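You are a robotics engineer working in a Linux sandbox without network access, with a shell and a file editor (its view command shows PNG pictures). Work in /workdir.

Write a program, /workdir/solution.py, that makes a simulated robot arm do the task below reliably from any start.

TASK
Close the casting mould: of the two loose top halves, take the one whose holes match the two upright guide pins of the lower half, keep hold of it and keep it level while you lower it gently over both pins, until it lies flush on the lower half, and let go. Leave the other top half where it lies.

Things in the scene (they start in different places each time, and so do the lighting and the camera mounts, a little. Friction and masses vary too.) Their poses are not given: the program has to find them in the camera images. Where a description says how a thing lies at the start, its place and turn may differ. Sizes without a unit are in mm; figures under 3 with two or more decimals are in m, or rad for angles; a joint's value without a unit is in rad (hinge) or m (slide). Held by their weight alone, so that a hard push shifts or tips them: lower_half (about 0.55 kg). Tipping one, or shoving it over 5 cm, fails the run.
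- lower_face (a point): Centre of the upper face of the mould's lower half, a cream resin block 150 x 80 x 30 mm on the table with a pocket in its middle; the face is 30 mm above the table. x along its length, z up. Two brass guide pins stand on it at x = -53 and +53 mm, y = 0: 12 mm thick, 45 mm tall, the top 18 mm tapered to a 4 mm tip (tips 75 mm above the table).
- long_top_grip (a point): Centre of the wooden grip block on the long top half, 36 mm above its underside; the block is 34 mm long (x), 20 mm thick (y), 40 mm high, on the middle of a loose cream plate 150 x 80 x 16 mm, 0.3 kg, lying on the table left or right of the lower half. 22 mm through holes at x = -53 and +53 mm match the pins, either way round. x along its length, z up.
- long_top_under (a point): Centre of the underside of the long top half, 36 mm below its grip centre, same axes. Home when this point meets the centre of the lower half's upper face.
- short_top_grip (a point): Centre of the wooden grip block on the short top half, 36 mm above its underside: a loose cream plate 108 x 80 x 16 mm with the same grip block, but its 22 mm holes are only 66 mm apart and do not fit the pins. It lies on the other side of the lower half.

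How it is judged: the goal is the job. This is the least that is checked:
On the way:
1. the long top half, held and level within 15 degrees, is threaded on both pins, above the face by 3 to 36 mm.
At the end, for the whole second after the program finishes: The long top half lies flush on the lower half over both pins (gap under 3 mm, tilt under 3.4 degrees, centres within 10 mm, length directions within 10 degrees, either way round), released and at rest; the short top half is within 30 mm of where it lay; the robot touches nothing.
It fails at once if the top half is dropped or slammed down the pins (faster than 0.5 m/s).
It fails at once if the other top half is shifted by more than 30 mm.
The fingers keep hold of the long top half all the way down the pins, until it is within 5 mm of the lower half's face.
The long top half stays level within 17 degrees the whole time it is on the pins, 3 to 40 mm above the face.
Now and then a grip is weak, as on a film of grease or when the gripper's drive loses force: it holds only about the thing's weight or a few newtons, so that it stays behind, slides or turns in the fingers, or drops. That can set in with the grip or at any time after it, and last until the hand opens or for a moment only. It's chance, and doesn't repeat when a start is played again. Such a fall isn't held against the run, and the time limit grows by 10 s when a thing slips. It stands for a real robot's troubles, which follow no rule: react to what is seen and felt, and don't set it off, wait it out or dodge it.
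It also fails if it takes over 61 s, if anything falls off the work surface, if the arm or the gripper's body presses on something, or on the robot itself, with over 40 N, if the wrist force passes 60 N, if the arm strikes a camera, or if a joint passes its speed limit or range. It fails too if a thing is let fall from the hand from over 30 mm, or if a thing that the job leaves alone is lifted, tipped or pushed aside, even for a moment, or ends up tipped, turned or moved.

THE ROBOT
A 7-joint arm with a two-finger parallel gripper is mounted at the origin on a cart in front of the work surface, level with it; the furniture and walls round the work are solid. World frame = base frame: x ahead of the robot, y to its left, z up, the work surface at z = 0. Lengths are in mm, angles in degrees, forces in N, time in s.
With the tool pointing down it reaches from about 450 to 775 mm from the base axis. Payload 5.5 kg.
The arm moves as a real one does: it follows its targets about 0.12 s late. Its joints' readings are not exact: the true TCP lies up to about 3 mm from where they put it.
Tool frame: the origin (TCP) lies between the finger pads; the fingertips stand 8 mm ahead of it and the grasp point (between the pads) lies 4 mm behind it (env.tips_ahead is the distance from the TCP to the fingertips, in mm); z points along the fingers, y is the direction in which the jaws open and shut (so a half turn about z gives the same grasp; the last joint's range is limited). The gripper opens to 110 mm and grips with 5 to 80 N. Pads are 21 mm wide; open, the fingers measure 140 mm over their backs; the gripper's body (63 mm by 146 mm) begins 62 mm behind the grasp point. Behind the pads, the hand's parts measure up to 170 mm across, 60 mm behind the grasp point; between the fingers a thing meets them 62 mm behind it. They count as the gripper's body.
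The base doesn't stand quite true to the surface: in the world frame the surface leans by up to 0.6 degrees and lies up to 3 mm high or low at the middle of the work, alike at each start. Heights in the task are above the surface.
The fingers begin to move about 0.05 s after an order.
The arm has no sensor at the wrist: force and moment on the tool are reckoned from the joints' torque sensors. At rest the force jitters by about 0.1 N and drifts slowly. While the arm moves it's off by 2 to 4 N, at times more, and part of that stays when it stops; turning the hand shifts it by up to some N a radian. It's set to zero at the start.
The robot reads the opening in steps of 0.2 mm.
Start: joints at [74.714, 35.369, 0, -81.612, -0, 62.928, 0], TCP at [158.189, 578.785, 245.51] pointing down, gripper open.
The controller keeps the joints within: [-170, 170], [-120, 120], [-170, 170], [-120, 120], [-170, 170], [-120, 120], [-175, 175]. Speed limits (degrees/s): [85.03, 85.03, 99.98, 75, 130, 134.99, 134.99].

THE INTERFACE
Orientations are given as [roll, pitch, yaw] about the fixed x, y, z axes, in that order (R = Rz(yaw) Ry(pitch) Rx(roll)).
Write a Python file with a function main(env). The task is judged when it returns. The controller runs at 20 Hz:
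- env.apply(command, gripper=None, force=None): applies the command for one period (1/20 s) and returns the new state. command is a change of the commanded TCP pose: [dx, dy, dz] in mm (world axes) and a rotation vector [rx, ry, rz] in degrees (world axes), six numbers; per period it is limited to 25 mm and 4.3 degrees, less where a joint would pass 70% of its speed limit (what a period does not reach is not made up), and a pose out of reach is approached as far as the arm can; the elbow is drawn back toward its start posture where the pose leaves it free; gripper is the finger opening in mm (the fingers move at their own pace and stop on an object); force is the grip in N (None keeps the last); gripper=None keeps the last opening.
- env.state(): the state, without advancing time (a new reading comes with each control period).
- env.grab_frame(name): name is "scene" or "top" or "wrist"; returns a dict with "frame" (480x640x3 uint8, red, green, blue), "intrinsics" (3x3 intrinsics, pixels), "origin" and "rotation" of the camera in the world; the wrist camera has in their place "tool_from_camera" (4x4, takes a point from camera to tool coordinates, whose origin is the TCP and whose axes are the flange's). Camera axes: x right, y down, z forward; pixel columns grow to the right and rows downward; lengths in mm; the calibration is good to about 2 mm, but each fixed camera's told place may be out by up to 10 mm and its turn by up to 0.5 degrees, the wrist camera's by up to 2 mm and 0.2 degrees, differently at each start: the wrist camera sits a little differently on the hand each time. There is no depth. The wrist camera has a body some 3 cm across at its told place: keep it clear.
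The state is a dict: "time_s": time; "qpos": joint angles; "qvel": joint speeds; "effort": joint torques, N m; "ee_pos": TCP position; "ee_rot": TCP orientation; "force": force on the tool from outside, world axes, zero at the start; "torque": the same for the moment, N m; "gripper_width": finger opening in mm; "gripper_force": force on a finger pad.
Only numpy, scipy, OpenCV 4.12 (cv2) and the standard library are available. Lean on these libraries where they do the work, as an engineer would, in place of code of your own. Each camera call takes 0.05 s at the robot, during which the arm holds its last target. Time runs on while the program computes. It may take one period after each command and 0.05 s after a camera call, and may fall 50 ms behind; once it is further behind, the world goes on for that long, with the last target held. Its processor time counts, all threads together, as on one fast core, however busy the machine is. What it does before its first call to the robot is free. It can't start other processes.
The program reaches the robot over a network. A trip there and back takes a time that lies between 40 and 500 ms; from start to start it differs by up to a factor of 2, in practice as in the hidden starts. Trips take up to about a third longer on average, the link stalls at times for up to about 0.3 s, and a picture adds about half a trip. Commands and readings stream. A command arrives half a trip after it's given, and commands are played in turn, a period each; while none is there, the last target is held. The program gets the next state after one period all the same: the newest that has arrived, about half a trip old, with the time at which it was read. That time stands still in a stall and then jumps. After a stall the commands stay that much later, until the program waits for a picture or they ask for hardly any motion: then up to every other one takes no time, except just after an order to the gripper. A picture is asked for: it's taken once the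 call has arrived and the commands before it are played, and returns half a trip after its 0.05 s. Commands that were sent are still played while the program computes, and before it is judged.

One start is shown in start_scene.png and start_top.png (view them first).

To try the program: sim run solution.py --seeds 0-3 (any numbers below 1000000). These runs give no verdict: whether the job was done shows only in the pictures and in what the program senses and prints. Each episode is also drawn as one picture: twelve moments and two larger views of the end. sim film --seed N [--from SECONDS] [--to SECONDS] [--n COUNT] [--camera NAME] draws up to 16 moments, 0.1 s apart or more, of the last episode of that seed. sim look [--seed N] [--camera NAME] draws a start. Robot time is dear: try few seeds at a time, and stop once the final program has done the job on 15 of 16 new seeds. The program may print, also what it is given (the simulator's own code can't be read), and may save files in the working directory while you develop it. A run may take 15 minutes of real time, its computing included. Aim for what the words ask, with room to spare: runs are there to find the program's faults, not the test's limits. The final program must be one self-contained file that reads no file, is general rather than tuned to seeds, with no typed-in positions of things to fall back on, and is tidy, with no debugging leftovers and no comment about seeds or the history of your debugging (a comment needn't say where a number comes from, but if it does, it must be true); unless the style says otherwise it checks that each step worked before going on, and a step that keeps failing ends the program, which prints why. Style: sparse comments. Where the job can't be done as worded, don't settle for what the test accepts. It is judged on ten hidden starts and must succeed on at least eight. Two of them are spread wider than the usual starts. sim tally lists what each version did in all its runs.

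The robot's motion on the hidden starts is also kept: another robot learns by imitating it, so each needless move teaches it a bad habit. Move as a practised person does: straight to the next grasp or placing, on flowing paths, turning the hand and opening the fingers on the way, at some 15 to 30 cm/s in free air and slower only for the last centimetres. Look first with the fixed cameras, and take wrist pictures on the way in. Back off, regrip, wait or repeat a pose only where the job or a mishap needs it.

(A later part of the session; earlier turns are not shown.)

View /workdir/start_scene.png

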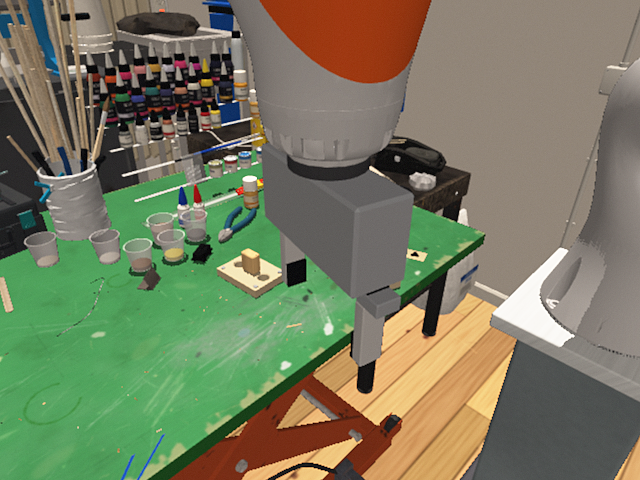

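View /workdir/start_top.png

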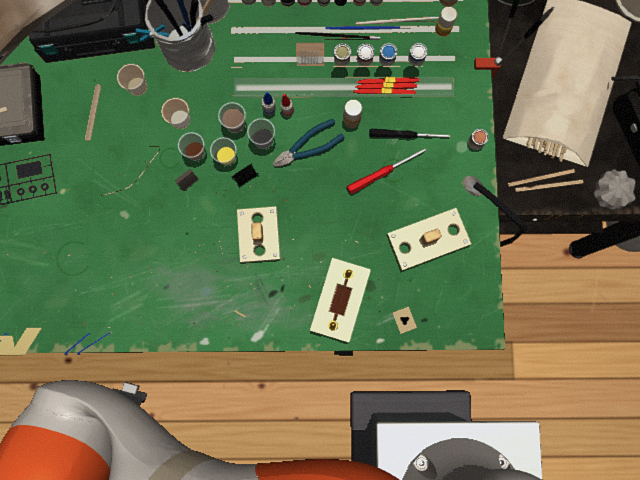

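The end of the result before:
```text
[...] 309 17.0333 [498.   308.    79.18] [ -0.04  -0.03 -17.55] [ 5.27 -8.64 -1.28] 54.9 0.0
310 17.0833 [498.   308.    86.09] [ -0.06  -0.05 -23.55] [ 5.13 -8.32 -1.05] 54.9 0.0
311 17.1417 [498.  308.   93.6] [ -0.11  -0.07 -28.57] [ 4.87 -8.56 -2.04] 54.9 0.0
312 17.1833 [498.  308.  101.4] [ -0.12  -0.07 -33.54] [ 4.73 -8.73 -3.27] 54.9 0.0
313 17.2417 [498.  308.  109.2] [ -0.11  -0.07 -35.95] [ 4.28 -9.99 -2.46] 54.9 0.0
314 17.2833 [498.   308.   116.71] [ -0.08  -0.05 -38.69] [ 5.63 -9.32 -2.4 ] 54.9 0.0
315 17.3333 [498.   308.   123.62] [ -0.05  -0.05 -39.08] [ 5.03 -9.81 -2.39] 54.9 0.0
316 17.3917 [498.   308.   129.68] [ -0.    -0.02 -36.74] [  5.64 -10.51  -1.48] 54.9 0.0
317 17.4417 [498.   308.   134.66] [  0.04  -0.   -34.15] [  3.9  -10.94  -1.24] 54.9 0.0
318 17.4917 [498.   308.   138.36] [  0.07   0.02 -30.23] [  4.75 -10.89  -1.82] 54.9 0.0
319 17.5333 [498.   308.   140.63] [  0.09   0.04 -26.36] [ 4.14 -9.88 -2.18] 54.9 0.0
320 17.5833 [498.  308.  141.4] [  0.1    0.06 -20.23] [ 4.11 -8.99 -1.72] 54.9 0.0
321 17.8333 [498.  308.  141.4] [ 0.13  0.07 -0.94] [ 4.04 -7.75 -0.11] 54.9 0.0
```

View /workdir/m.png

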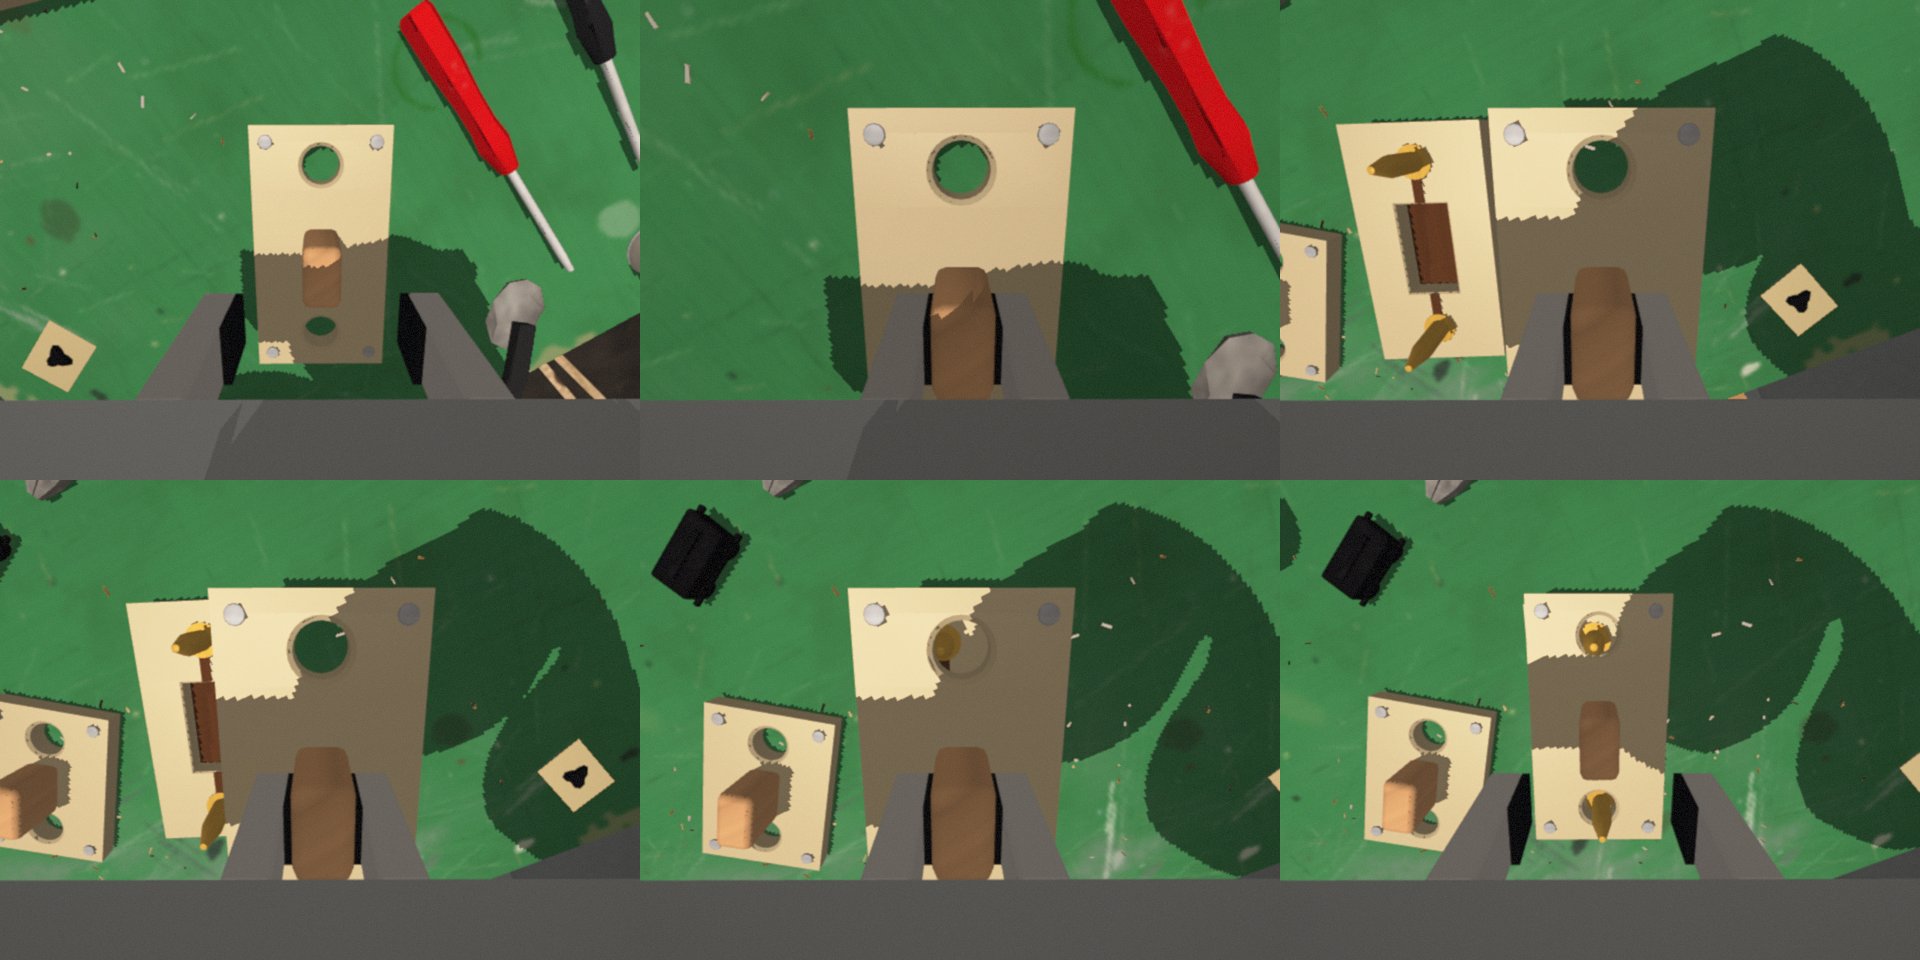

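```bash
cd /workdir; cat > solution.py <<'E'
"""Close the casting mould: set the long top half over the guide pins of the lower half.

Lengths are in mm, angles in degrees. Poses are 4x4 matrices. A part's frame lies at the
centre of its upper face, with x along its length and z up.
"""
from collections import deque

import cv2
import numpy as np
from scipy.interpolate import BPoly
from scipy.ndimage import uniform_filter1d
from scipy.spatial.transform import Rotation as Rot

cv2.setNumThreads(1)

HALF_L, HALF_W = 75.0, 40.0
PLATE_H, LOWER_H, PIN_H = 16.0, 30.0, 45.0
HOLE_X, HOLE_R = 53.0, 11.0
BLOCK_W = 20.0

GRIP_Z = 16.0  # TCP above the plate's upper face
HOVER = 80.0  # TCP above the grasp for a wrist picture
CARRY_GAP = PIN_H + 27.0  # carried plate above the lower face
VIEW_OFFSET = 120.0  # from this far aside the carried plate doesn't hide the lower half
TOUCH_GAP = 1.5
OPENING = 56.0
GRIP_FORCE = 20.0

PERIOD = 0.05
SPEED, ACCEL, TURN_RATE = 290.0, 750.0, 75.0
NEAR_REACH = 440.0
WORK_CENTRE, WORK_REACH = (570.0, 100.0), (340.0, 660.0)
ATTEMPTS = 4
UP = np.array([0.0, 0.0, 1.0])


class Failure(Exception):
    """The job can't go on."""


class Mishap(Exception):
    """A step went wrong, and a new grasp may mend it."""


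# Geometry

def pose(position, rotation=None):
    T = np.eye(4)
    T[:3, 3] = position
    if rotation is not None:
        T[:3, :3] = rotation.as_matrix()
    return T


def euler(roll, pitch, yaw):
    return Rot.from_euler("xyz", [roll, pitch, yaw], degrees=True)


def transform(T, points):
    return np.asarray(points, float) @ T[:3, :3].T + T[:3, 3]


def raised(T, height):
    return pose(height * UP) @ T


def wrap(angle, period=360.0):
    return (angle + period / 2) % period - period / 2


def bearing(v):
    return np.degrees(np.arctan2(v[..., 1], v[..., 0]))


def yaw_of(T):
    return bearing(T[:3, 0])


def tilt_of(T):
    return np.degrees(np.arccos(min(1.0, abs(T[2, 2]))))


def levelled(T):
    return pose(T[:3, 3], euler(0, 0, yaw_of(T)))


def both_ways(T):
    return [T, T @ pose(np.zeros(3), euler(0, 0, 180))]


def turned_like(T, other):
    return min(both_ways(T), key=lambda way: abs(wrap(yaw_of(way) - yaw_of(other))))


def difference(a, b):
    """Shift and rotation vector, in world axes, that take pose a to pose b."""
    return np.r_[b[:3, 3] - a[:3, 3], Rot.from_matrix(b[:3, :3] @ a[:3, :3].T).as_rotvec(degrees=True)]


def close_to(a, b, distance, angle):
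    d = difference(a, b)
    return np.linalg.norm(d[:3]) < distance and np.linalg.norm(d[3:]) < angle


def wrist_angle(T):
    """Roughly the last joint's angle, with the tool pointing down at this place and yaw."""
    return wrap(bearing(T[:3, 3]) + 180 - yaw_of(T))


def curve(*controls):
    return BPoly(np.array(controls)[:, None], [0, 1])(np.linspace(0, 1, 120))


def round_the_base(path):
    """Bow a path outward where it would pass too near the base."""
    radius = np.linalg.norm(path[:, :2], axis=1)
    gone = np.linalg.norm(path[:, :2] - path[0, :2], axis=1)
    share = gone / max(gone.max(), 1.0)
    bow = share * (1 - share)
    lack = min(NEAR_REACH, radius[0], radius[-1]) - radius
    scale = 1 + bow * np.max(lack / np.maximum(bow, 0.02)) / radius
    return np.c_[path[:, :2] * scale[:, None], path[:, 2]]


GRASP = pose(GRIP_Z * UP, euler(180, 0, 0))  # the tool in the plate's frame


# Vision

class View:
    """A picture and the pose of the camera that took it."""

    def __init__(self, shot, tool=None):
        self.K = np.asarray(shot["intrinsics"], float)
        self.image = shot["frame"].astype(np.float32)
        self.hidden = np.zeros(self.image.shape[:2], np.uint8)
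        if tool is None:
            self.T = pose(shot["origin"], euler(*shot["rotation"]))
        else:
            self.T = tool @ np.asarray(shot["tool_from_camera"], float)

    def project(self, points):
        p = (points - self.T[:3, 3]) @ self.T[:3, :3] @ self.K.T
        return p[..., :2] / np.maximum(p[..., 2:], 1.0)

    def sample(self, pixels):
        return cv2.remap(self.image, pixels.astype(np.float32), None, cv2.INTER_LINEAR)

    def hide(self, T, xs, ys, zs):
        corners = transform(T, [(x, y, z) for x in xs for y in ys for z in zs])
        cv2.fillConvexPoly(self.hidden, cv2.convexHull(self.project(corners).astype(np.int32)), 1)

    def sees(self, pixels):
        return cv2.remap(self.hidden, pixels.astype(np.float32), None, cv2.INTER_NEAREST, borderValue=1) == 0


def colour_classes(rgb):
    """How much each pixel looks like cream resin, and like the lower half's brown pocket."""
    r, g, b = np.moveaxis(rgb + 1.0, -1, 0)
    cream = np.min([(r / g - 0.78) / 0.12, (1.32 - r / g) / 0.1, (b / g - 0.52) / 0.1, (g - 35) / 25], axis=0)
    brown = np.min([(r / g - 1.42) / 0.15, (2.8 - r / g) / 0.4, (120 - g) / 30], axis=0)
    return np.clip(np.stack([cream, brown], axis=-1), 0, 1)


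def template(kind, yaw, cell):
    """Weights on the colour classes that sum to 1 over a perfect plan view of the part."""
    n = int(95 / cell)
    v, u = np.mgrid[-n:n + 1, -n:n + 1] * cell
    c, s = np.cos(np.radians(yaw)), np.sin(np.radians(yaw))
    x, y = np.abs(c * u + s * v), np.abs(c * v - s * u)
    outside = np.maximum(x - HALF_L, y - HALF_W)
    holes = np.hypot(x - HOLE_X, y)
    regions = [(outside < 0) & (holes > 14) & ((x > HOLE_X) | (y > 20)), (outside > 0) & (outside < 12),
               holes < HOLE_R - 1, (x < 26) & (y < 12)]
    face, ring, hole, pocket = (region / region.sum() for region in regions)
    if kind == "plate":
        weights = [face - 0.6 * ring - 0.4 * hole, -0.5 * pocket]
    else:
        weights = [0.6 * (face - ring), 0.4 * (pocket - face)]
    return np.stack(weights, axis=-1).astype(np.float32)


CELL = 4.0
TEMPLATES = {kind: {yaw: template(kind, yaw, CELL) for yaw in range(0, 180, 5)} for kind in ("plate", "lower")}


def search(view, kind, height, centre, reach):
    """Best match for a level part whose upper face is at this height: (pose, score)."""
    xs, ys = (np.arange(c - r, c + r, CELL) for c, r in zip(centre, reach))
    pixels = view.project(np.stack(np.broadcast_arrays(xs[None], ys[:, None], height), axis=-1))
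    classes = colour_classes(view.sample(pixels))
    classes[~view.sees(pixels)] = (0.3, 0.0)
    best = (None, -np.inf)
    for yaw, weights in TEMPLATES[kind].items():
        _, score, _, (i, j) = cv2.minMaxLoc(cv2.matchTemplate(classes, weights, cv2.TM_CCORR))
        if score > best[1]:
            n = len(weights) // 2
            best = (pose([xs[i + n], ys[j + n], height], euler(0, 0, yaw)), score)
    return best


def outline(view, T, thickness):
    """Points on a part's silhouette, in its own frame, and their outward normals in the picture."""
    eye = transform(np.linalg.inv(T), view.T[:3, 3])
    corners = np.array([(1, 1, 0), (-1, 1, 0), (-1, -1, 0), (1, -1, 0)]) * (HALF_L, HALF_W, 0)
    points, tangents = [], []
    for a, b in zip(corners, np.roll(corners, -1, axis=0)):
        along = (b - a) / np.linalg.norm(b - a)
        side_in_view = (eye - a) @ (a + b) > 0
        points.append(np.linspace(a + 4 * along, b - 4 * along, 30) - side_in_view * thickness * UP)
        tangents.append(np.tile(along, (30, 1)))
    points, tangents = np.vstack(points), np.vstack(tangents)
    d = view.project(transform(T, points + tangents)) - view.project(transform(T, points))
    return points, np.c_[-d[:, 1], d[:, 0]] / np.linalg.norm(d, axis=1, keepdims=True)


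def find_edges(view, pixels, normals, reach):
    """Where cream gives way to the table along each normal; hue decides, so shadows don't count."""
    steps = np.arange(-reach - 3, reach + 4)
    lines = pixels[:, None] + steps[:, None] * normals[:, None]
    rgb, seen = view.sample(lines), view.sees(lines)
    hue = np.clip((rgb[..., 0] + 1) / (rgb[..., 1] + 1), 0.6, 1.1)
    fall = (hue[:, 1:-5] - hue[:, 5:-1]) * colour_classes(rgb[:, :-6])[..., 0] * seen[:, :-6] * seen[:, 6:]
    rows = np.arange(len(pixels))
    contrast = np.linalg.norm(rgb[:, 2:-4] - rgb[:, 4:-2], axis=-1)
    at = np.argmax(fall * contrast ** 0.3 * (1 - 0.3 * np.abs(steps[3:-3]) / reach), axis=1)
    across = rgb[rows[:, None], at[:, None] + np.arange(1, 6)]
    slope = np.linalg.norm(np.diff(across, axis=1), axis=-1) + 1e-6
    offset = steps[at + 3] + slope @ np.arange(-1.5, 2) / slope.sum(axis=1)
    return pixels + offset[:, None] * normals, fall[rows, at] > 0.12


def fit(view, guess, thickness, z_sd, tilt_sd):
    """Fit a part's outline to the picture; None unless at least three of its sides agree."""
    def moved(x):
        return guess @ pose(x[:3], Rot.from_rotvec(x[3:], degrees=True))

    prior = np.diag(1 / np.square([30, 30, z_sd, *tilt_sd, 20]))
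    x = np.zeros(6)
    for reach in (20, 12, 6, 3):
        points, normals = outline(view, moved(x), thickness)
        edges, found = find_edges(view, view.project(transform(moved(x), points)), normals, reach)

        def misfit(x):
            return np.sum((view.project(transform(moved(x), points)) - edges) * normals, axis=1)

        r = misfit(x)
        J = np.stack([(misfit(x + 0.01 * e) - r) / 0.01 for e in np.eye(6)], axis=1)
        for _ in range(4):
            weighted = J.T * found / (1 + (r / (0.3 * reach)) ** 2) ** 2
            x = x - np.linalg.solve(weighted @ J + prior, weighted @ r + prior @ x)
            r = misfit(x)
    agreeing = (found & (np.abs(r) < 1.0)).reshape(4, -1).sum(axis=1)
    return moved(x) if np.sum(agreeing >= 7) >= 3 and agreeing.sum() >= 0.6 * found.sum() else None


def find_lying_plate(view, guess):
    rough, score = search(view, "plate", guess[2, 3], guess[:2, 3], (190, 190))
    if score < 0.3:
        return None
    plate = fit(view, rough, PLATE_H, 10, (0.1, 0.1))
    return plate if plate is not None else fit(view, rough, PLATE_H, 20, (15, 15))


def find_held_plate(view, tool):
    for slid in (0, 12, 24):
        plate = fit(view, raised(tool @ np.linalg.inv(GRASP), -slid), PLATE_H, 10, (0.1, 10))
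        if plate is not None:
            return plate
    return None


def find_lower(view, guess):
    lower = fit(view, guess, LOWER_H, 5, (0.1, 0.1))
    if lower is None:
        rough, score = search(view, "lower", guess[2, 3], guess[:2, 3], (150, 150))
        if score > 0.3:
            lower = fit(view, turned_like(rough, guess), LOWER_H, 5, (0.1, 0.1))
    return lower


# Motion

class Arm:
    def __init__(self, env):
        self.env = env
        self.state = env.state()
        self.target = self.tool
        self.loads = deque([self.state["force"][2]], maxlen=15)

    @property
    def tool(self):
        return pose(self.state["ee_pos"], euler(*self.state["ee_rot"]))

    @property
    def position(self):
        return self.target[:3, 3]

    def holding(self):
        return abs(self.state["gripper_width"] - BLOCK_W) < 4

    def gripping_firmly(self):
        return self.holding() and self.state["gripper_force"] > 0.6 * GRIP_FORCE

    def push(self):
        """Upward force on the tool beyond its recent level."""
        return self.loads[-1] - np.median(self.loads)

    def step(self, target, opening=None):
        self.state = self.env.apply(difference(self.target, target), opening, GRIP_FORCE)
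        self.target = target
        self.loads.append(self.state["force"][2])

    def wait(self, done, periods, opening=None):
        for _ in range(periods):
            self.step(self.target, opening)
            opening = None
            if done():
                return True
        return False

    def plan(self, path, goal, turn, landing):
        """A pose for each period along the path; the hand turns over the share `turn` of its length."""
        length = np.r_[0, np.cumsum(np.linalg.norm(np.diff(path, axis=0), axis=1) + 1e-4)]
        s, ds = np.linspace(0, length[-1], 300, retstep=True)
        points = np.stack([np.interp(s, length, axis) for axis in path.T], axis=1)
        ends = []
        for T in (self.target, goal):
            roll, pitch, _ = Rot.from_matrix(T[:3, :3]).as_euler("xyz", degrees=True)
            ends.append(np.array([roll % 360, pitch, bearing(T[:3, 3]) + 180 - wrist_angle(T)]))
        rate = uniform_filter1d(1.0 * ((s >= turn[0] * s[-1]) & (s <= turn[1] * s[-1])), 30)
        angles = ends[0] + np.outer(np.r_[0, np.cumsum(rate[1:])] / rate[1:].sum(), ends[1] - ends[0])

        turning = np.maximum(np.linalg.norm(np.gradient(angles, ds, axis=0), axis=1),
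                             np.abs(np.gradient(angles[:, 2] - bearing(points), ds)))
        heading = uniform_filter1d(np.gradient(points, ds, axis=0), 9, axis=0)
        bend = np.linalg.norm(np.gradient(heading, ds, axis=0), axis=1)
        speed = np.min([np.full_like(s, SPEED), TURN_RATE / (turning + 1e-9), np.sqrt(ACCEL / (bend + 1e-9)),
                        landing[0] + landing[1] * (s[-1] - s)], axis=0)
        speed[[0, -1]] = 0
        speed = np.sqrt(np.min(speed ** 2 + 2 * ACCEL * np.abs(s - s[:, None]), axis=1))
        times = np.r_[0, np.cumsum(2 * ds / (speed[1:] + speed[:-1]))]
        ticks = np.arange(0, times[-1] + 2 * PERIOD, PERIOD)
        at = uniform_filter1d(np.interp(ticks, times, s), 3, mode="nearest")
        samples = np.stack([np.interp(at, s, column) for column in np.c_[points, angles].T], axis=1)
        return (pose(row[:3], euler(*row[3:])) for row in samples)

    def move(self, path, goal, turn=(0, 1), landing=(SPEED, 0), opening=None, stop=None):
        """Follow a path to the goal pose; False if `stop` cut it short.

        `landing` caps the speed: its value at the goal, and its rise per mm still to go.
        """
        for target in self.plan(path, goal, turn, landing):
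            self.step(target, opening)
            opening = None
            if stop is not None and stop():
                return False
        return True

    def rise(self, height):
        goal = raised(self.target, height)
        self.move(curve(self.position, goal[:3, 3]), goal)

    def ease_off(self):
        self.step(raised(self.target, max(0.0, self.tool[2, 3] - self.target[2, 3])))

    def touch_down(self, floor):
        """Creep down to a contact. The target leads the arm by little, so a late reading does no harm."""
        for _ in range(80):
            if self.push() > 4.5:
                self.ease_off()
                return True
            if self.target[2, 3] < floor or not self.holding():
                break
            lead = self.tool[2, 3] - self.target[2, 3]
            self.step(raised(self.target, -np.clip(0.9 - lead, 0, 0.25)))
        return False

    def grip(self):
        def shut():
            return self.state["gripper_width"] < BLOCK_W + 2 or self.state["gripper_force"] > 0.6 * GRIP_FORCE

        return self.wait(shut, 30, opening=0.0) and self.wait(self.gripping_firmly, 6)

    def release(self):
        if not self.wait(lambda: self.state["gripper_width"] > BLOCK_W + 5, 40, opening=OPENING):
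            raise Failure("the gripper does not open")

    def look(self):
        self.wait(lambda: close_to(self.tool, self.target, 2.0, 0.6), 20)
        shot = self.env.grab_frame("wrist")
        self.state = self.env.state()
        if np.max(np.abs(self.state["qvel"])) < 0.5:
            self.target = self.tool
        view = View(shot, self.target)
        pad = self.state["gripper_width"] / 2
        for side in (-1, 1):
            view.hide(self.target, (-14, 14), (side * (pad - 1), side * (pad + 19)), (-66, 9))
        view.hide(self.target, (-34, 34), (-85, 85), (-90, -65))
        return view


# The job

class Job:
    def __init__(self, env):
        self.arm = Arm(env)
        self.plate, self.lower = self.survey(env)
        self.rest = None  # where the plate lay on the table

    @staticmethod
    def survey(env):
        for _ in range(3):
            view = View(env.grab_frame("top"))
            parts = []
            for kind, height in (("plate", PLATE_H), ("lower", LOWER_H)):
                rough, score = search(view, kind, height, WORK_CENTRE, WORK_REACH)
                if score > 0.5:
                    fine = fit(view, rough, height, 0.1, (0.1, 0.1))
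                    parts.append(rough if fine is None else levelled(fine))
            if len(parts) == 2:
                return parts
        raise Failure("the top camera does not show both the long top half and the lower half")

    @property
    def home(self):
        return raised(self.lower, PLATE_H)

    def is_home(self, plate):
        d = difference(self.home, turned_like(plate, self.lower))
        return np.hypot(*d[:2]) < 8 and abs(d[2]) < 2.5 and tilt_of(plate) < 2.5 and abs(d[5]) < 8

    def choose_way_round(self):
        """Both parts fit either way round: take the ways that turn the wrist least, within its range."""
        def effort(ways):
            now, grasp, place = (wrist_angle(T) for T in (self.arm.target, *ways))
            beyond = max(0, abs(grasp) - 160) + max(0, abs(place) - 120)
            return 0.5 * abs(grasp - now) + abs(place - grasp) + 100 * beyond

        self.plate, self.lower = min(((p, q) for p in both_ways(self.plate) for q in both_ways(self.lower)), key=effort)

    def approach(self):
        """Come over the plate and find it with the wrist camera, from higher up if need be."""
        arm = self.arm
        self.choose_way_round()
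        for height in (HOVER, 2.5 * HOVER):
            hover = raised(levelled(self.plate) @ GRASP, height)
            start, end = arm.position, hover[:3, 3]
            over = np.r_[0.15 * start[:2] + 0.85 * end[:2], max(end[2], (start[2] + end[2]) / 2)]
            arm.move(round_the_base(curve(start, over, end)), hover, opening=OPENING)
            seen = find_lying_plate(arm.look(), self.plate)
            if seen is not None and tilt_of(seen) < 35:
                break
        else:
            raise Failure("the wrist camera does not show the long top half lying with its grip block up")
        if self.rest is None:
            # The top camera's error is nearly the same for both parts.
            self.lower = pose(seen[:3, 3] - self.plate[:3, 3]) @ self.lower
            self.rest = levelled(seen)
        self.plate = turned_like(seen, self.plate)

    def take(self):
        arm = self.arm
        grasp = self.plate @ GRASP
        above, entry = transform(grasp, [(0, 0, -58), (0, 0, -32)])
        path = np.vstack([curve(arm.position, above, entry), curve(entry, grasp[:3, 3])])
        if not arm.move(path, grasp, turn=(0, 0.55), landing=(50, 4), stop=lambda: arm.push() > 15):
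            arm.ease_off()
            raise Mishap("the fingers met something on the way to the grip block")
        for _ in range(3):
            if arm.grip():
                return
            if not arm.holding():
                raise Mishap("the fingers did not close on the grip block")
            print("The grip feels weak: gripping again.")
            arm.release()
        raise Failure("the gripper does not reach its force")

    def carry(self):
        """Bring the plate beside the pins, and measure it and the lower half in one picture."""
        arm = self.arm
        start = arm.position
        beside = raised(self.home @ GRASP, CARRY_GAP)
        end = beside[:3, 3]
        end += np.copysign(VIEW_OFFSET, self.lower[:3, 1] @ (self.rest - self.lower)[:3, 3]) * self.lower[:3, 1]
        while np.hypot(*end[:2]) < NEAR_REACH - 10:
            end += np.copysign(2.0, self.lower[:3, 0] @ end) * self.lower[:3, 0]
        top = np.r_[start[:2], end[2]]
        if np.linalg.norm((start - self.lower[:3, 3])[:2]) < VIEW_OFFSET:
            clear = top - 20 * UP
            path, turn = np.vstack([curve(start, clear), curve(clear, top, end)]), (0.6, 1)
        else:
            path = curve(start, top, end)
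            turn = (0.05 + 8 / np.linalg.norm(end - start), 1)
        if not arm.move(round_the_base(path), beside, turn, stop=lambda: not arm.holding()):
            raise Mishap("the top half slipped out of the fingers")

        view = arm.look()
        held = find_held_plate(view, arm.target)
        if held is None or not arm.holding():
            raise Mishap("the top half is not seen in the fingers")
        self.tool_on_plate = np.linalg.inv(held) @ arm.target
        if not arm.gripping_firmly() or not close_to(self.tool_on_plate, GRASP, 6, 4):
            raise Mishap("the top half is slipping in the fingers")
        view.hide(held, (-HALF_L, HALF_L), (-HALF_W, HALF_W), (-PLATE_H, 0))
        lower = find_lower(view, self.lower)
        if lower is None:
            raise Mishap("the wrist camera does not show the lower half")
        self.lower = levelled(lower)

    def lay_down(self, place, straight):
        """Lower the held plate to a pose, the last `straight` mm upright; True if it touches down there."""
        arm = self.arm
        goal = raised(place @ self.tool_on_plate, TOUCH_GAP)
        start, end = arm.position, goal[:3, 3]
        entry = np.r_[end[:2], min(start[2], end[2] + straight)]
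        path = np.vstack([round_the_base(curve(start, np.r_[end[:2], start[2]], entry)), curve(entry, end)])
        if arm.move(path, goal, turn=(0, 0.55), landing=(12, 2.2), stop=lambda: arm.push() > 9 or not arm.holding()):
            return arm.touch_down(end[2] - TOUCH_GAP - 3)
        arm.ease_off()
        return False

    def thread(self):
        arm = self.arm
        if self.lay_down(self.home, PIN_H - 2):
            return
        if not arm.holding():
            raise Mishap("the top half slipped out of the fingers over the lower half")
        held = find_held_plate(arm.look(), arm.target)
        if held is not None:
            self.tool_on_plate = np.linalg.inv(held) @ arm.target
        if held is None or not self.is_home(held):
            raise Mishap("the top half did not go down the pins")

    def let_go(self):
        self.arm.release()
        self.arm.rise(self.home[2, 3] + GRIP_Z + HOVER - self.arm.position[2])
        seen = fit(self.arm.look(), self.home, PLATE_H, 10, (1, 1))
        if seen is None or not self.is_home(seen):
            raise Mishap("the top half is not seen to lie flush")

    def recover(self):
        """Empty the hand, and note where to look for the plate."""
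        arm = self.arm
        if arm.holding() and self.over_pins():
            arm.rise(max(0.0, (self.home @ self.tool_on_plate)[2, 3] + CARRY_GAP - arm.position[2]))
        if arm.holding():
            self.lay_down(turned_like(self.rest, self.plate), LOWER_H + PIN_H)
        arm.release()
        height = (self.home if self.over_pins() else self.rest)[2, 3]
        self.plate = pose([*arm.tool[:2, 3], height], euler(0, 0, yaw_of(arm.tool)))

    def over_pins(self):
        return np.linalg.norm((self.arm.tool - self.lower)[:2, 3]) < 70

    def run(self):
        for _ in range(ATTEMPTS):
            try:
                self.tool_on_plate = GRASP
                self.approach()
                self.take()
                self.carry()
                self.thread()
                self.let_go()
                return
            except Mishap as mishap:
                print(f"Mishap at {self.arm.state['time_s']:.1f} s: {mishap}.")
                self.recover()
        self.arm.rise(HOVER)
        raise Failure(f"{ATTEMPTS} attempts went wrong")


def main(env):
    try:
        Job(env).run()
        print("The mould is closed.")
    except Failure as failure:
        print(f"Stopped: {failure}.")
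E
cat > t3.py <<'E'
from solution import *
import pickle,time
np.set_printoptions(precision=2,suppress=True,linewidth=200)
L,F=pickle.load(open('d/probe.pkl','rb'))
def sh(T): return None if T is None else (T[:3,3],Rot.from_matrix(T[:3,:3]).as_euler('xyz',degrees=True))
def V(i):
    f,s=F[i];T=pose(s['ee_pos'],euler(*s['ee_rot']));view=View(f,T);pad=s['gripper_width']/2
    for side in (-1, 1): view.hide(T, (-14, 14), (side * (pad - 1), side * (pad + 19)), (-66, 9))
    view.hide(T, (-34, 34), (-85, 85), (-90, -65));return view,T
class E:
    def grab_frame(s,n):return F[0][0]
t=time.time();A,B=Job.survey(E());print(sh(A),sh(B),time.time()-t)
out=[]
for i in (1,2):
    v,T=V(i);t=time.time();print(sh(find_lying_plate(v,A)),time.time()-t)
out.append(v)
for i in (3,4,6,7):
    v,T=V(i);t=time.time();h=find_held_plate(v,T);print(i,sh(np.linalg.inv(h)@T) if h is not None else None)
    if h is not None:v.hide(h, (-HALF_L, HALF_L), (-HALF_W, HALF_W), (-PLATE_H, 0))
    if i in(4,6):print(sh(find_lower(v,B)),time.time()-t)
    if i==4:out.append(v)
v,T=V(8);print(sh(fit(v,raised(B,16),16,10,(1,1))),sh(find_lying_plate(v,raised(B,16))),search(v,'plate',46,B[:2,3],(190,190))[1])
cv2.imwrite('m.png',np.hstack([v.image+v.hidden[...,None]*np.array([0,0,80]) for v in out])[...,::-1].clip(0,255).astype('uint8'))
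E
python3 t3.py
```

View /workdir/m.png

```text
(array([549.96,  61.52,  16.  ]), array([ 0.  ,  0.  , 55.21])) (array([502.8 , 308.57,  30.  ]), array([  0.  ,   0.  , 157.41])) 0.3019523620605469
(array([545.91,  60.58,  16.91]), array([-0.  , -0.  , 55.04])) 0.03898286819458008
(array([545.85,  62.09,  17.2 ]), array([-0.  , -0.  , 55.06])) 0.03951740264892578
3 (array([ 1.54,  0.17, 15.19]), array([-180.  ,    0.06,   -0.01]))
4 None
None 0.04471611976623535
6 None
None 0.0443418025970459
7 (array([ 1.48,  0.08, 15.44]), array([-180.  ,   -0.17,   -0.02]))
(array([499.94, 308.12,  50.86]), array([ -0.04,   0.11, 155.06])) (array([499.95, 308.12,  50.9 ]), array([ -0.  ,   0.  , 155.06])) 0.6486520171165466
```

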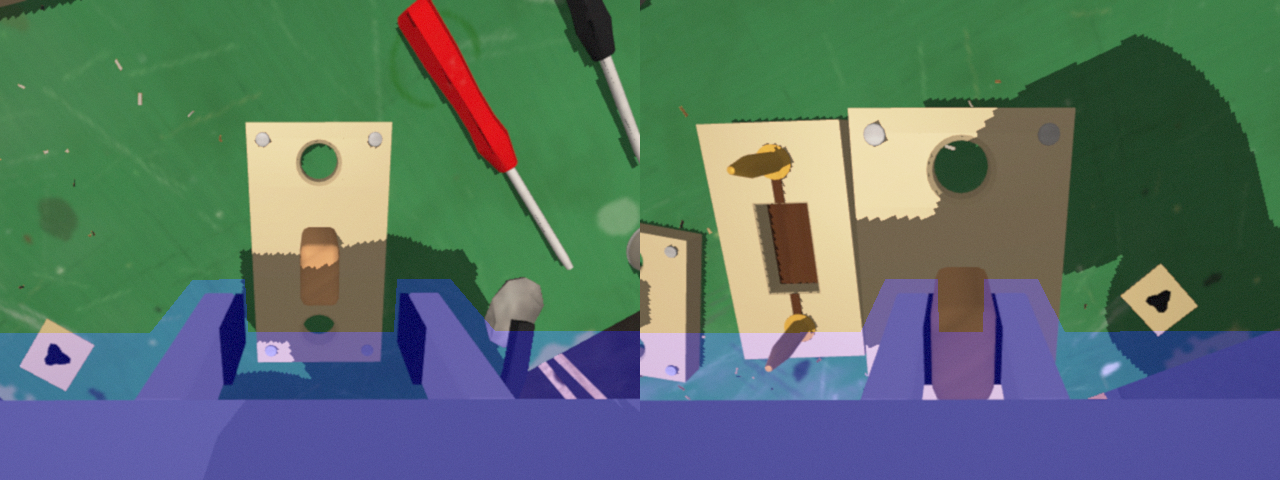

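```bash
cd /workdir; python3 - <<'E'
s=open('solution.py').read()
def rep(a,b):
    global s
    assert s.count(a)==1,a
    s=s.replace(a,b)
rep("(-34, 34), (-85, 85), (-90, -65)","(-22, 22), (-85, 85), (-90, -66)")
rep("VIEW_OFFSET = 120.0  # from this far aside the carried plate doesn't hide the lower half\n","VIEW_OFFSET = 130.0  # from this far aside the carried plate doesn't hide the lower half\nVIEW_SLACK = 50.0  # lengthwise offset that keeps the lower half in the picture\n")
rep("return np.stack(weights, axis=-1).astype(np.float32)","return np.array(weights, np.float32)")
rep('''    best = (None, -np.inf)
    for yaw, weights in TEMPLATES[kind].items():
        _, score, _, (i, j) = cv2.minMaxLoc(cv2.matchTemplate(classes, weights, cv2.TM_CCORR))
        if score > best[1]:
            n = len(weights) // 2
''','''    layers = cv2.split(classes)
    best = (None, -np.inf)
    for yaw, weights in TEMPLATES[kind].items():
        match = sum(cv2.matchTemplate(layer, w, cv2.TM_CCORR) for layer, w in zip(layers, weights))
        _, score, _, (i, j) = cv2.minMaxLoc(match)
        if score > best[1]:
            n = weights.shape[1] // 2
''')
rep('''"""Where cream gives way to the table along each normal; hue decides, so shadows don't count."""''','''"""Where cream gives way to the ground along each normal; hue decides, so shadows don't count."""''')
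rep('''    hue = np.clip((rgb[..., 0] + 1) / (rgb[..., 1] + 1), 0.6, 1.1)
    fall = (hue[:, 1:-5] - hue[:, 5:-1]) * colour_classes(rgb[:, :-6])[..., 0] * seen[:, :-6] * seen[:, 6:]
''','''    hue = (rgb[..., ::2] + 4) / (rgb[..., 1:2] + 4)
    black = rgb.max(axis=-1) < 42
    cream = colour_classes(rgb)[..., 0]
    change = np.minimum(np.linalg.norm(hue[:, 1:-5] - hue[:, 5:-1], axis=-1) + black[:, 5:-1], 0.4)
    fall = change * cream[:, :-6] * (1 - 0.6 * cream[:, 6:]) * seen[:, :-6] * seen[:, 6:]
''')
rep('''        beside = raised(self.home @ GRASP, CARRY_GAP)
        end = beside[:3, 3]
        end += np.copysign(VIEW_OFFSET, self.lower[:3, 1] @ (self.rest - self.lower)[:3, 3]) * self.lower[:3, 1]
        while np.hypot(*end[:2]) < NEAR_REACH - 10:
            end += np.copysign(2.0, self.lower[:3, 0] @ end) * self.lower[:3, 0]
''','''        beside = self.viewpoint()
        end = beside[:3, 3]
''')
rep('''    def carry(self):
''','''    def viewpoint(self):
        """The tool pose beside the lower half, on the plate's way to it, from which its outline is seen."""
        along, aside, _ = transform(np.linalg.inv(self.lower), self.rest[:3, 3])
        along = np.clip(along * VIEW_OFFSET / max(abs(aside), VIEW_OFFSET), -VIEW_SLACK, VIEW_SLACK)
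        beside = self.home @ pose([along, np.copysign(VIEW_OFFSET, aside), CARRY_GAP]) @ GRASP
        outward = self.lower[:3, 0] * np.copysign(1, self.lower[:3, 0] @ beside[:3, 3])
        while np.hypot(*beside[:2, 3]) < NEAR_REACH - 10:
            beside[:3, 3] += outward
        return beside

    def carry(self):
''')
open('solution.py','w').write(s)
E
sed -i 's/(-34, 34), (-85, 85), (-90, -65)/(-22,22),(-85,85),(-90,-66)/' t3.py; python3 t3.py
cat > tail.py <<'E'

# ---- dev wrapper
import pickle
np.set_printoptions(precision=2,suppress=True,linewidth=200)
_main=main;_fit=fit;_look=Arm.look
LOG=[];VIEWS=[];FITS=[]
def _sh(T): return None if T is None else np.r_[T[:3,3],Rot.from_matrix(T[:3,:3]).as_euler('xyz',degrees=True)]
def fit(view,guess,th,*a):
    r=_fit(view,guess,th,*a);FITS.append((dict(view.__dict__,image=view.image.astype('uint8'),hidden=view.hidden.copy()),guess,th,a,r))
    print(' fit',th,_sh(r),'d',None if r is None else difference(guess,r));return r
class W:
    def __init__(s,e):s.e=e;s.id=None
    def state(s):return s.e.state()
    def grab_frame(s,n):
        f=s.e.grab_frame(n)
        if s.id is None:s.id=int(abs(f['origin'][0]*1000))
        LOG.append((None,None,s.e.state()));return f
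    def apply(s,c,g=None,f=None):
        c,g,f=FAULT(s,c,g,f)
        st=s.e.apply(c,g,f);LOG.append((c,g,st));return st
def FAULT(s,c,g,f):return c,g,f
def main(env):
    w=W(env)
    try:_main(w)
    finally:
        h=[l[2] for l in LOG if abs(l[2]['gripper_width']-20)<1]
        print(' id',w.id,'weak samples',[(s['time_s'],round(s['gripper_force'],1)) for s in h[1:-1] if s['gripper_force']<15][:6]);pickle.dump((LOG,FITS),open('d/r%d.pkl'%w.id,'wb'))
E
cat solution.py tail.py > dev.py; sim run dev.py --seeds 0-3
```

```text
(array([549.98,  61.5 ,  16.  ]), array([ 0.  ,  0.  , 55.19])) (array([502.8 , 308.58,  30.  ]), array([  0. ,   0. , 157.4])) 0.08035445213317871
(array([545.92,  60.59,  16.63]), array([ 0.01, -0.01, 55.05])) 0.01055598258972168
(array([545.86,  62.09,  16.97]), array([ 0.  , -0.01, 55.08])) 0.010356426239013672
3 (array([ 1.54,  0.17, 15.19]), array([-180.  ,    0.06,   -0.01]))
4 None
(array([497.85, 309.82,  31.92]), array([ -0.01,  -0.01, 156.92])) 0.018563032150268555
6 (array([ 1.52,  0.1 , 15.24]), array([-180.  ,   -0.03,   -0.  ]))
(array([498.44, 312.75,  31.96]), array([ -0.  ,  -0.  , 157.33])) 0.010666131973266602
7 (array([ 1.48,  0.08, 15.44]), array([-180.  ,   -0.17,   -0.02]))
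(array([499.93, 308.09,  50.98]), array([ -0.26,  -0.04, 155.07])) (array([499.94, 308.12,  51.01]), array([ -0.01,  -0.  , 155.08])) 0.7977533340454102
seed 0: ran (13.42 s, 0.08 s of it while the program computed)
  peaks (forces smoothed over 0.04 s; joint_speed as a share of its limit): {'wrist_N': 19.01, 'joint_speed': 0.61}
  printed:
     fit 16.0 [549.98  61.5   16.     0.     0.    55.19] d [ 3.98 -2.5  -0.   -0.    0.    0.19]
     fit 30.0 [502.8  308.58  30.    -0.     0.   157.4 ] d [ 0.8   0.58 -0.    0.   -0.01  2.4 ]
     fit 16.0 [546.08  62.04  16.89   0.01  -0.01  55.12] d [-1.9  -1.46  0.89  0.02 -0.    0.12]
     fit 16.0 [494.9  170.03 118.45  -0.     0.33 157.39] d [-0.19  0.14 -0.44 -0.13 -0.31 -0.  ]
     fit 30.0 [498.46 309.33  32.33  -0.    -0.   157.24] d [-0.44  0.21  1.44  0.    0.   -0.16]
     fit 16.0 [498.98 309.9   47.58  -0.24  -0.1  157.19] d [ 0.52  0.57 -0.75  0.26  0.01 -0.05]
    The mould is closed.
     id 320373 weak samples []
seed 1: ran (12.75 s, 0.08 s of it while the program computed)
  peaks (forces smoothed over 0.04 s; joint_speed as a share of its limit): {'wrist_N': 37.56, 'joint_speed': 0.59}
  printed:
     fit 16.0 [562.63  10.67  16.     0.     0.    36.72] d [ 0.63 -1.33 -0.    0.    0.    1.72]
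     fit 30.0 [392.8  173.38  30.    -0.01   0.    20.64] d [-1.2  -2.62 -0.   -0.01 -0.    0.64]
     fit 16.0 [570.04  -0.89  16.75  -0.    -0.01  36.38] d [ 1.41 -1.56  0.75  0.   -0.01  1.38]
     fit 16.0 [ 492.03   59.71  118.23   -0.      0.   -159.39] d [-0.79  1.93 -0.52  0.   -0.   -0.03]
     fit 30.0 [ 401.34  163.68   31.6    -0.     -0.   -159.89] d [ 1.13  1.86  0.86  0.    0.   -0.52]
     fit 16.0 [ 401.61  163.82   47.46    0.19    0.09 -159.77] d [ 0.27  0.14 -0.15 -0.15 -0.14  0.11]
    The mould is closed.
     id 315161 weak samples []
seed 2: ran (12.97 s, 0.08 s of it while the program computed)
  peaks (forces smoothed over 0.04 s; joint_speed as a share of its limit): {'wrist_N': 18.0, 'joint_speed': 0.62}
  printed:
     fit 16.0 [435.91  11.13  16.    -0.    -0.    57.8 ] d [ 1.91 -0.87  0.   -0.   -0.   -2.2 ]
     fit 30.0 [575.57 161.58  30.    -0.    -0.   161.18] d [ 5.57 -2.42 -0.    0.    0.    1.18]
     fit 16.0 [428.72   9.1   16.26  -0.    -0.02  57.36] d [-1.19 -0.04  0.26  0.01 -0.01 -2.64]
     fit 16.0 [479.05  53.04 118.2    0.     0.06 161.07] d [-0.06  0.42 -0.06 -0.02 -0.05 -0.11]
     fit 30.0 [567.2  159.95  30.26  -0.    -0.   160.66] d [-1.17  0.41  0.01  0.    0.   -0.52]
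     fit 16.0 [567.58 160.05  46.52   0.08   0.16 160.71] d [ 0.38  0.1   0.26 -0.13 -0.13  0.05]
    The mould is closed.
     id 305120 weak samples []
seed 3: ran (13.42 s, 0.08 s of it while the program computed)
  peaks (forces smoothed over 0.04 s; joint_speed as a share of its limit): {'wrist_N': 36.67, 'joint_speed': 0.66}
  printed:
     fit 16.0 [615.21   5.53  16.    -0.    -0.02 156.21] d [ 1.21 -2.47 -0.    0.01  0.01  1.21]
     fit 30.0 [439.81  78.53  30.    -0.01   0.     3.84] d [ 1.81 -1.47 -0.   -0.01  0.   -1.16]
     fit 16.0 [615.56  15.46  16.94  -0.01  -0.   155.6 ] d [-1.65 -0.07  0.94  0.01 -0.    0.6 ]
     fit 16.0 [ 498.19  -37.27  118.41   -0.     -0.14 -176.26] d [-0.45  0.63 -0.44 -0.01  0.13 -0.1 ]
     fit 30.0 [ 442.64   88.57   32.8    -0.     -0.   -176.73] d [ 2.48  0.11  1.86  0.    0.   -0.57]
     fit 16.0 [ 442.92   88.76   47.76   -0.14    0.04 -176.67] d [ 0.28  0.19 -1.04  0.15 -0.04  0.06]
    The mould is closed.
     id 319873 weak samples []
seed 0 drawn, picture: /workdir/pics/film_7_0.png
seed 1 drawn, picture: /workdir/pics/film_7_1.png
seed 2 drawn, picture: /workdir/pics/film_7_2.png
seed 3 drawn, picture: /workdir/pics/film_7_3.png
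4 run
```

View /workdir/pics/film_7_3.png

```bash
cd /workdir; cat > plot.py <<'E'
import pickle,sys,numpy as np,cv2
rows=[]
for i in sys.argv[1:]:
    L,F=pickle.load(open(f'd/r{i}.pkl','rb'));S=list({s['time_s']:s for _,_,s in L}.values())
    t=np.array([s['time_s'] for s in S]);p=np.array([s['ee_pos'] for s in S]);f=np.array([s['force'] for s in S])
    v=np.linalg.norm(np.gradient(p,t,axis=0),axis=1);k=1500/max(14,t[-1])
    im=np.full((330,1520,3),255,np.uint8)
    for y in (0,100,200,300):cv2.line(im,(0,int(260-y*.8)),(1520,int(260-y*.8)),(220,220,220))
    for x in range(int(t[-1])+1):cv2.putText(im,str(x),(int(x*k),325),0,.4,(0,0,0))
    for y,c in ((v,(0,0,0)),(p[:,2],(255,0,0)),(f[:,2]*5,(0,0,255)),(f[:,0]*5,(0,160,255)),(f[:,1]*5,(200,0,200)),(np.array([s['gripper_width'] for s in S]),(0,160,0))):
        cv2.polylines(im,[np.c_[t*k,260-y*.8].astype(np.int32)],False,c,1,cv2.LINE_AA)
    q=np.array([s['qpos'] for s in S]);print(i,'qmax',np.abs(q).max(0).round(),'fmax',f[np.argmax(np.linalg.norm(f,axis=1))].round(),t[np.argmax(np.linalg.norm(f,axis=1))])
    rows.append(im)
cv2.imwrite('m.png',np.vstack(rows))
E
python3 plot.py 320373 315161 305120 319873
```

View /workdir/m.png

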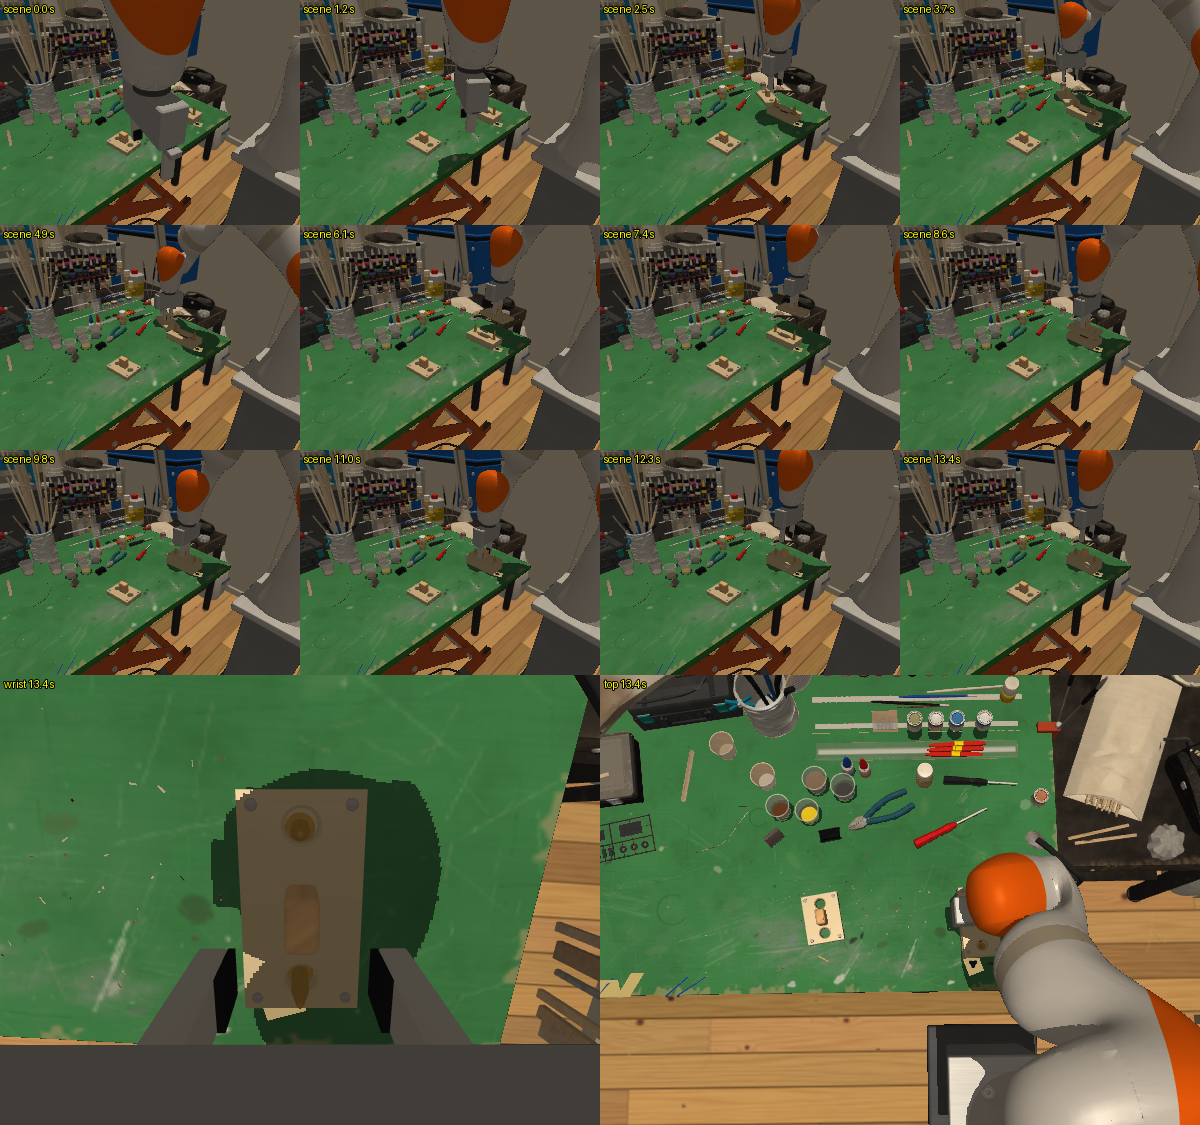

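```text
320373 qmax [ 75.  49.  20. 114.  17.  63.  55.] fmax [  1. -12.  21.] 10.7417
315161 qmax [ 75.  51.  12. 116.  10.  63.  43.] fmax [-12.  -3.  39.] 10.05
305120 qmax [ 75.  50.  24. 117.  20.  63.  64.] fmax [-6. -3. 18.] 10.2833
319873 qmax [ 75.  55.  19. 115.  18.  63.  19.] fmax [-9. -4. 36.] 10.7333
```

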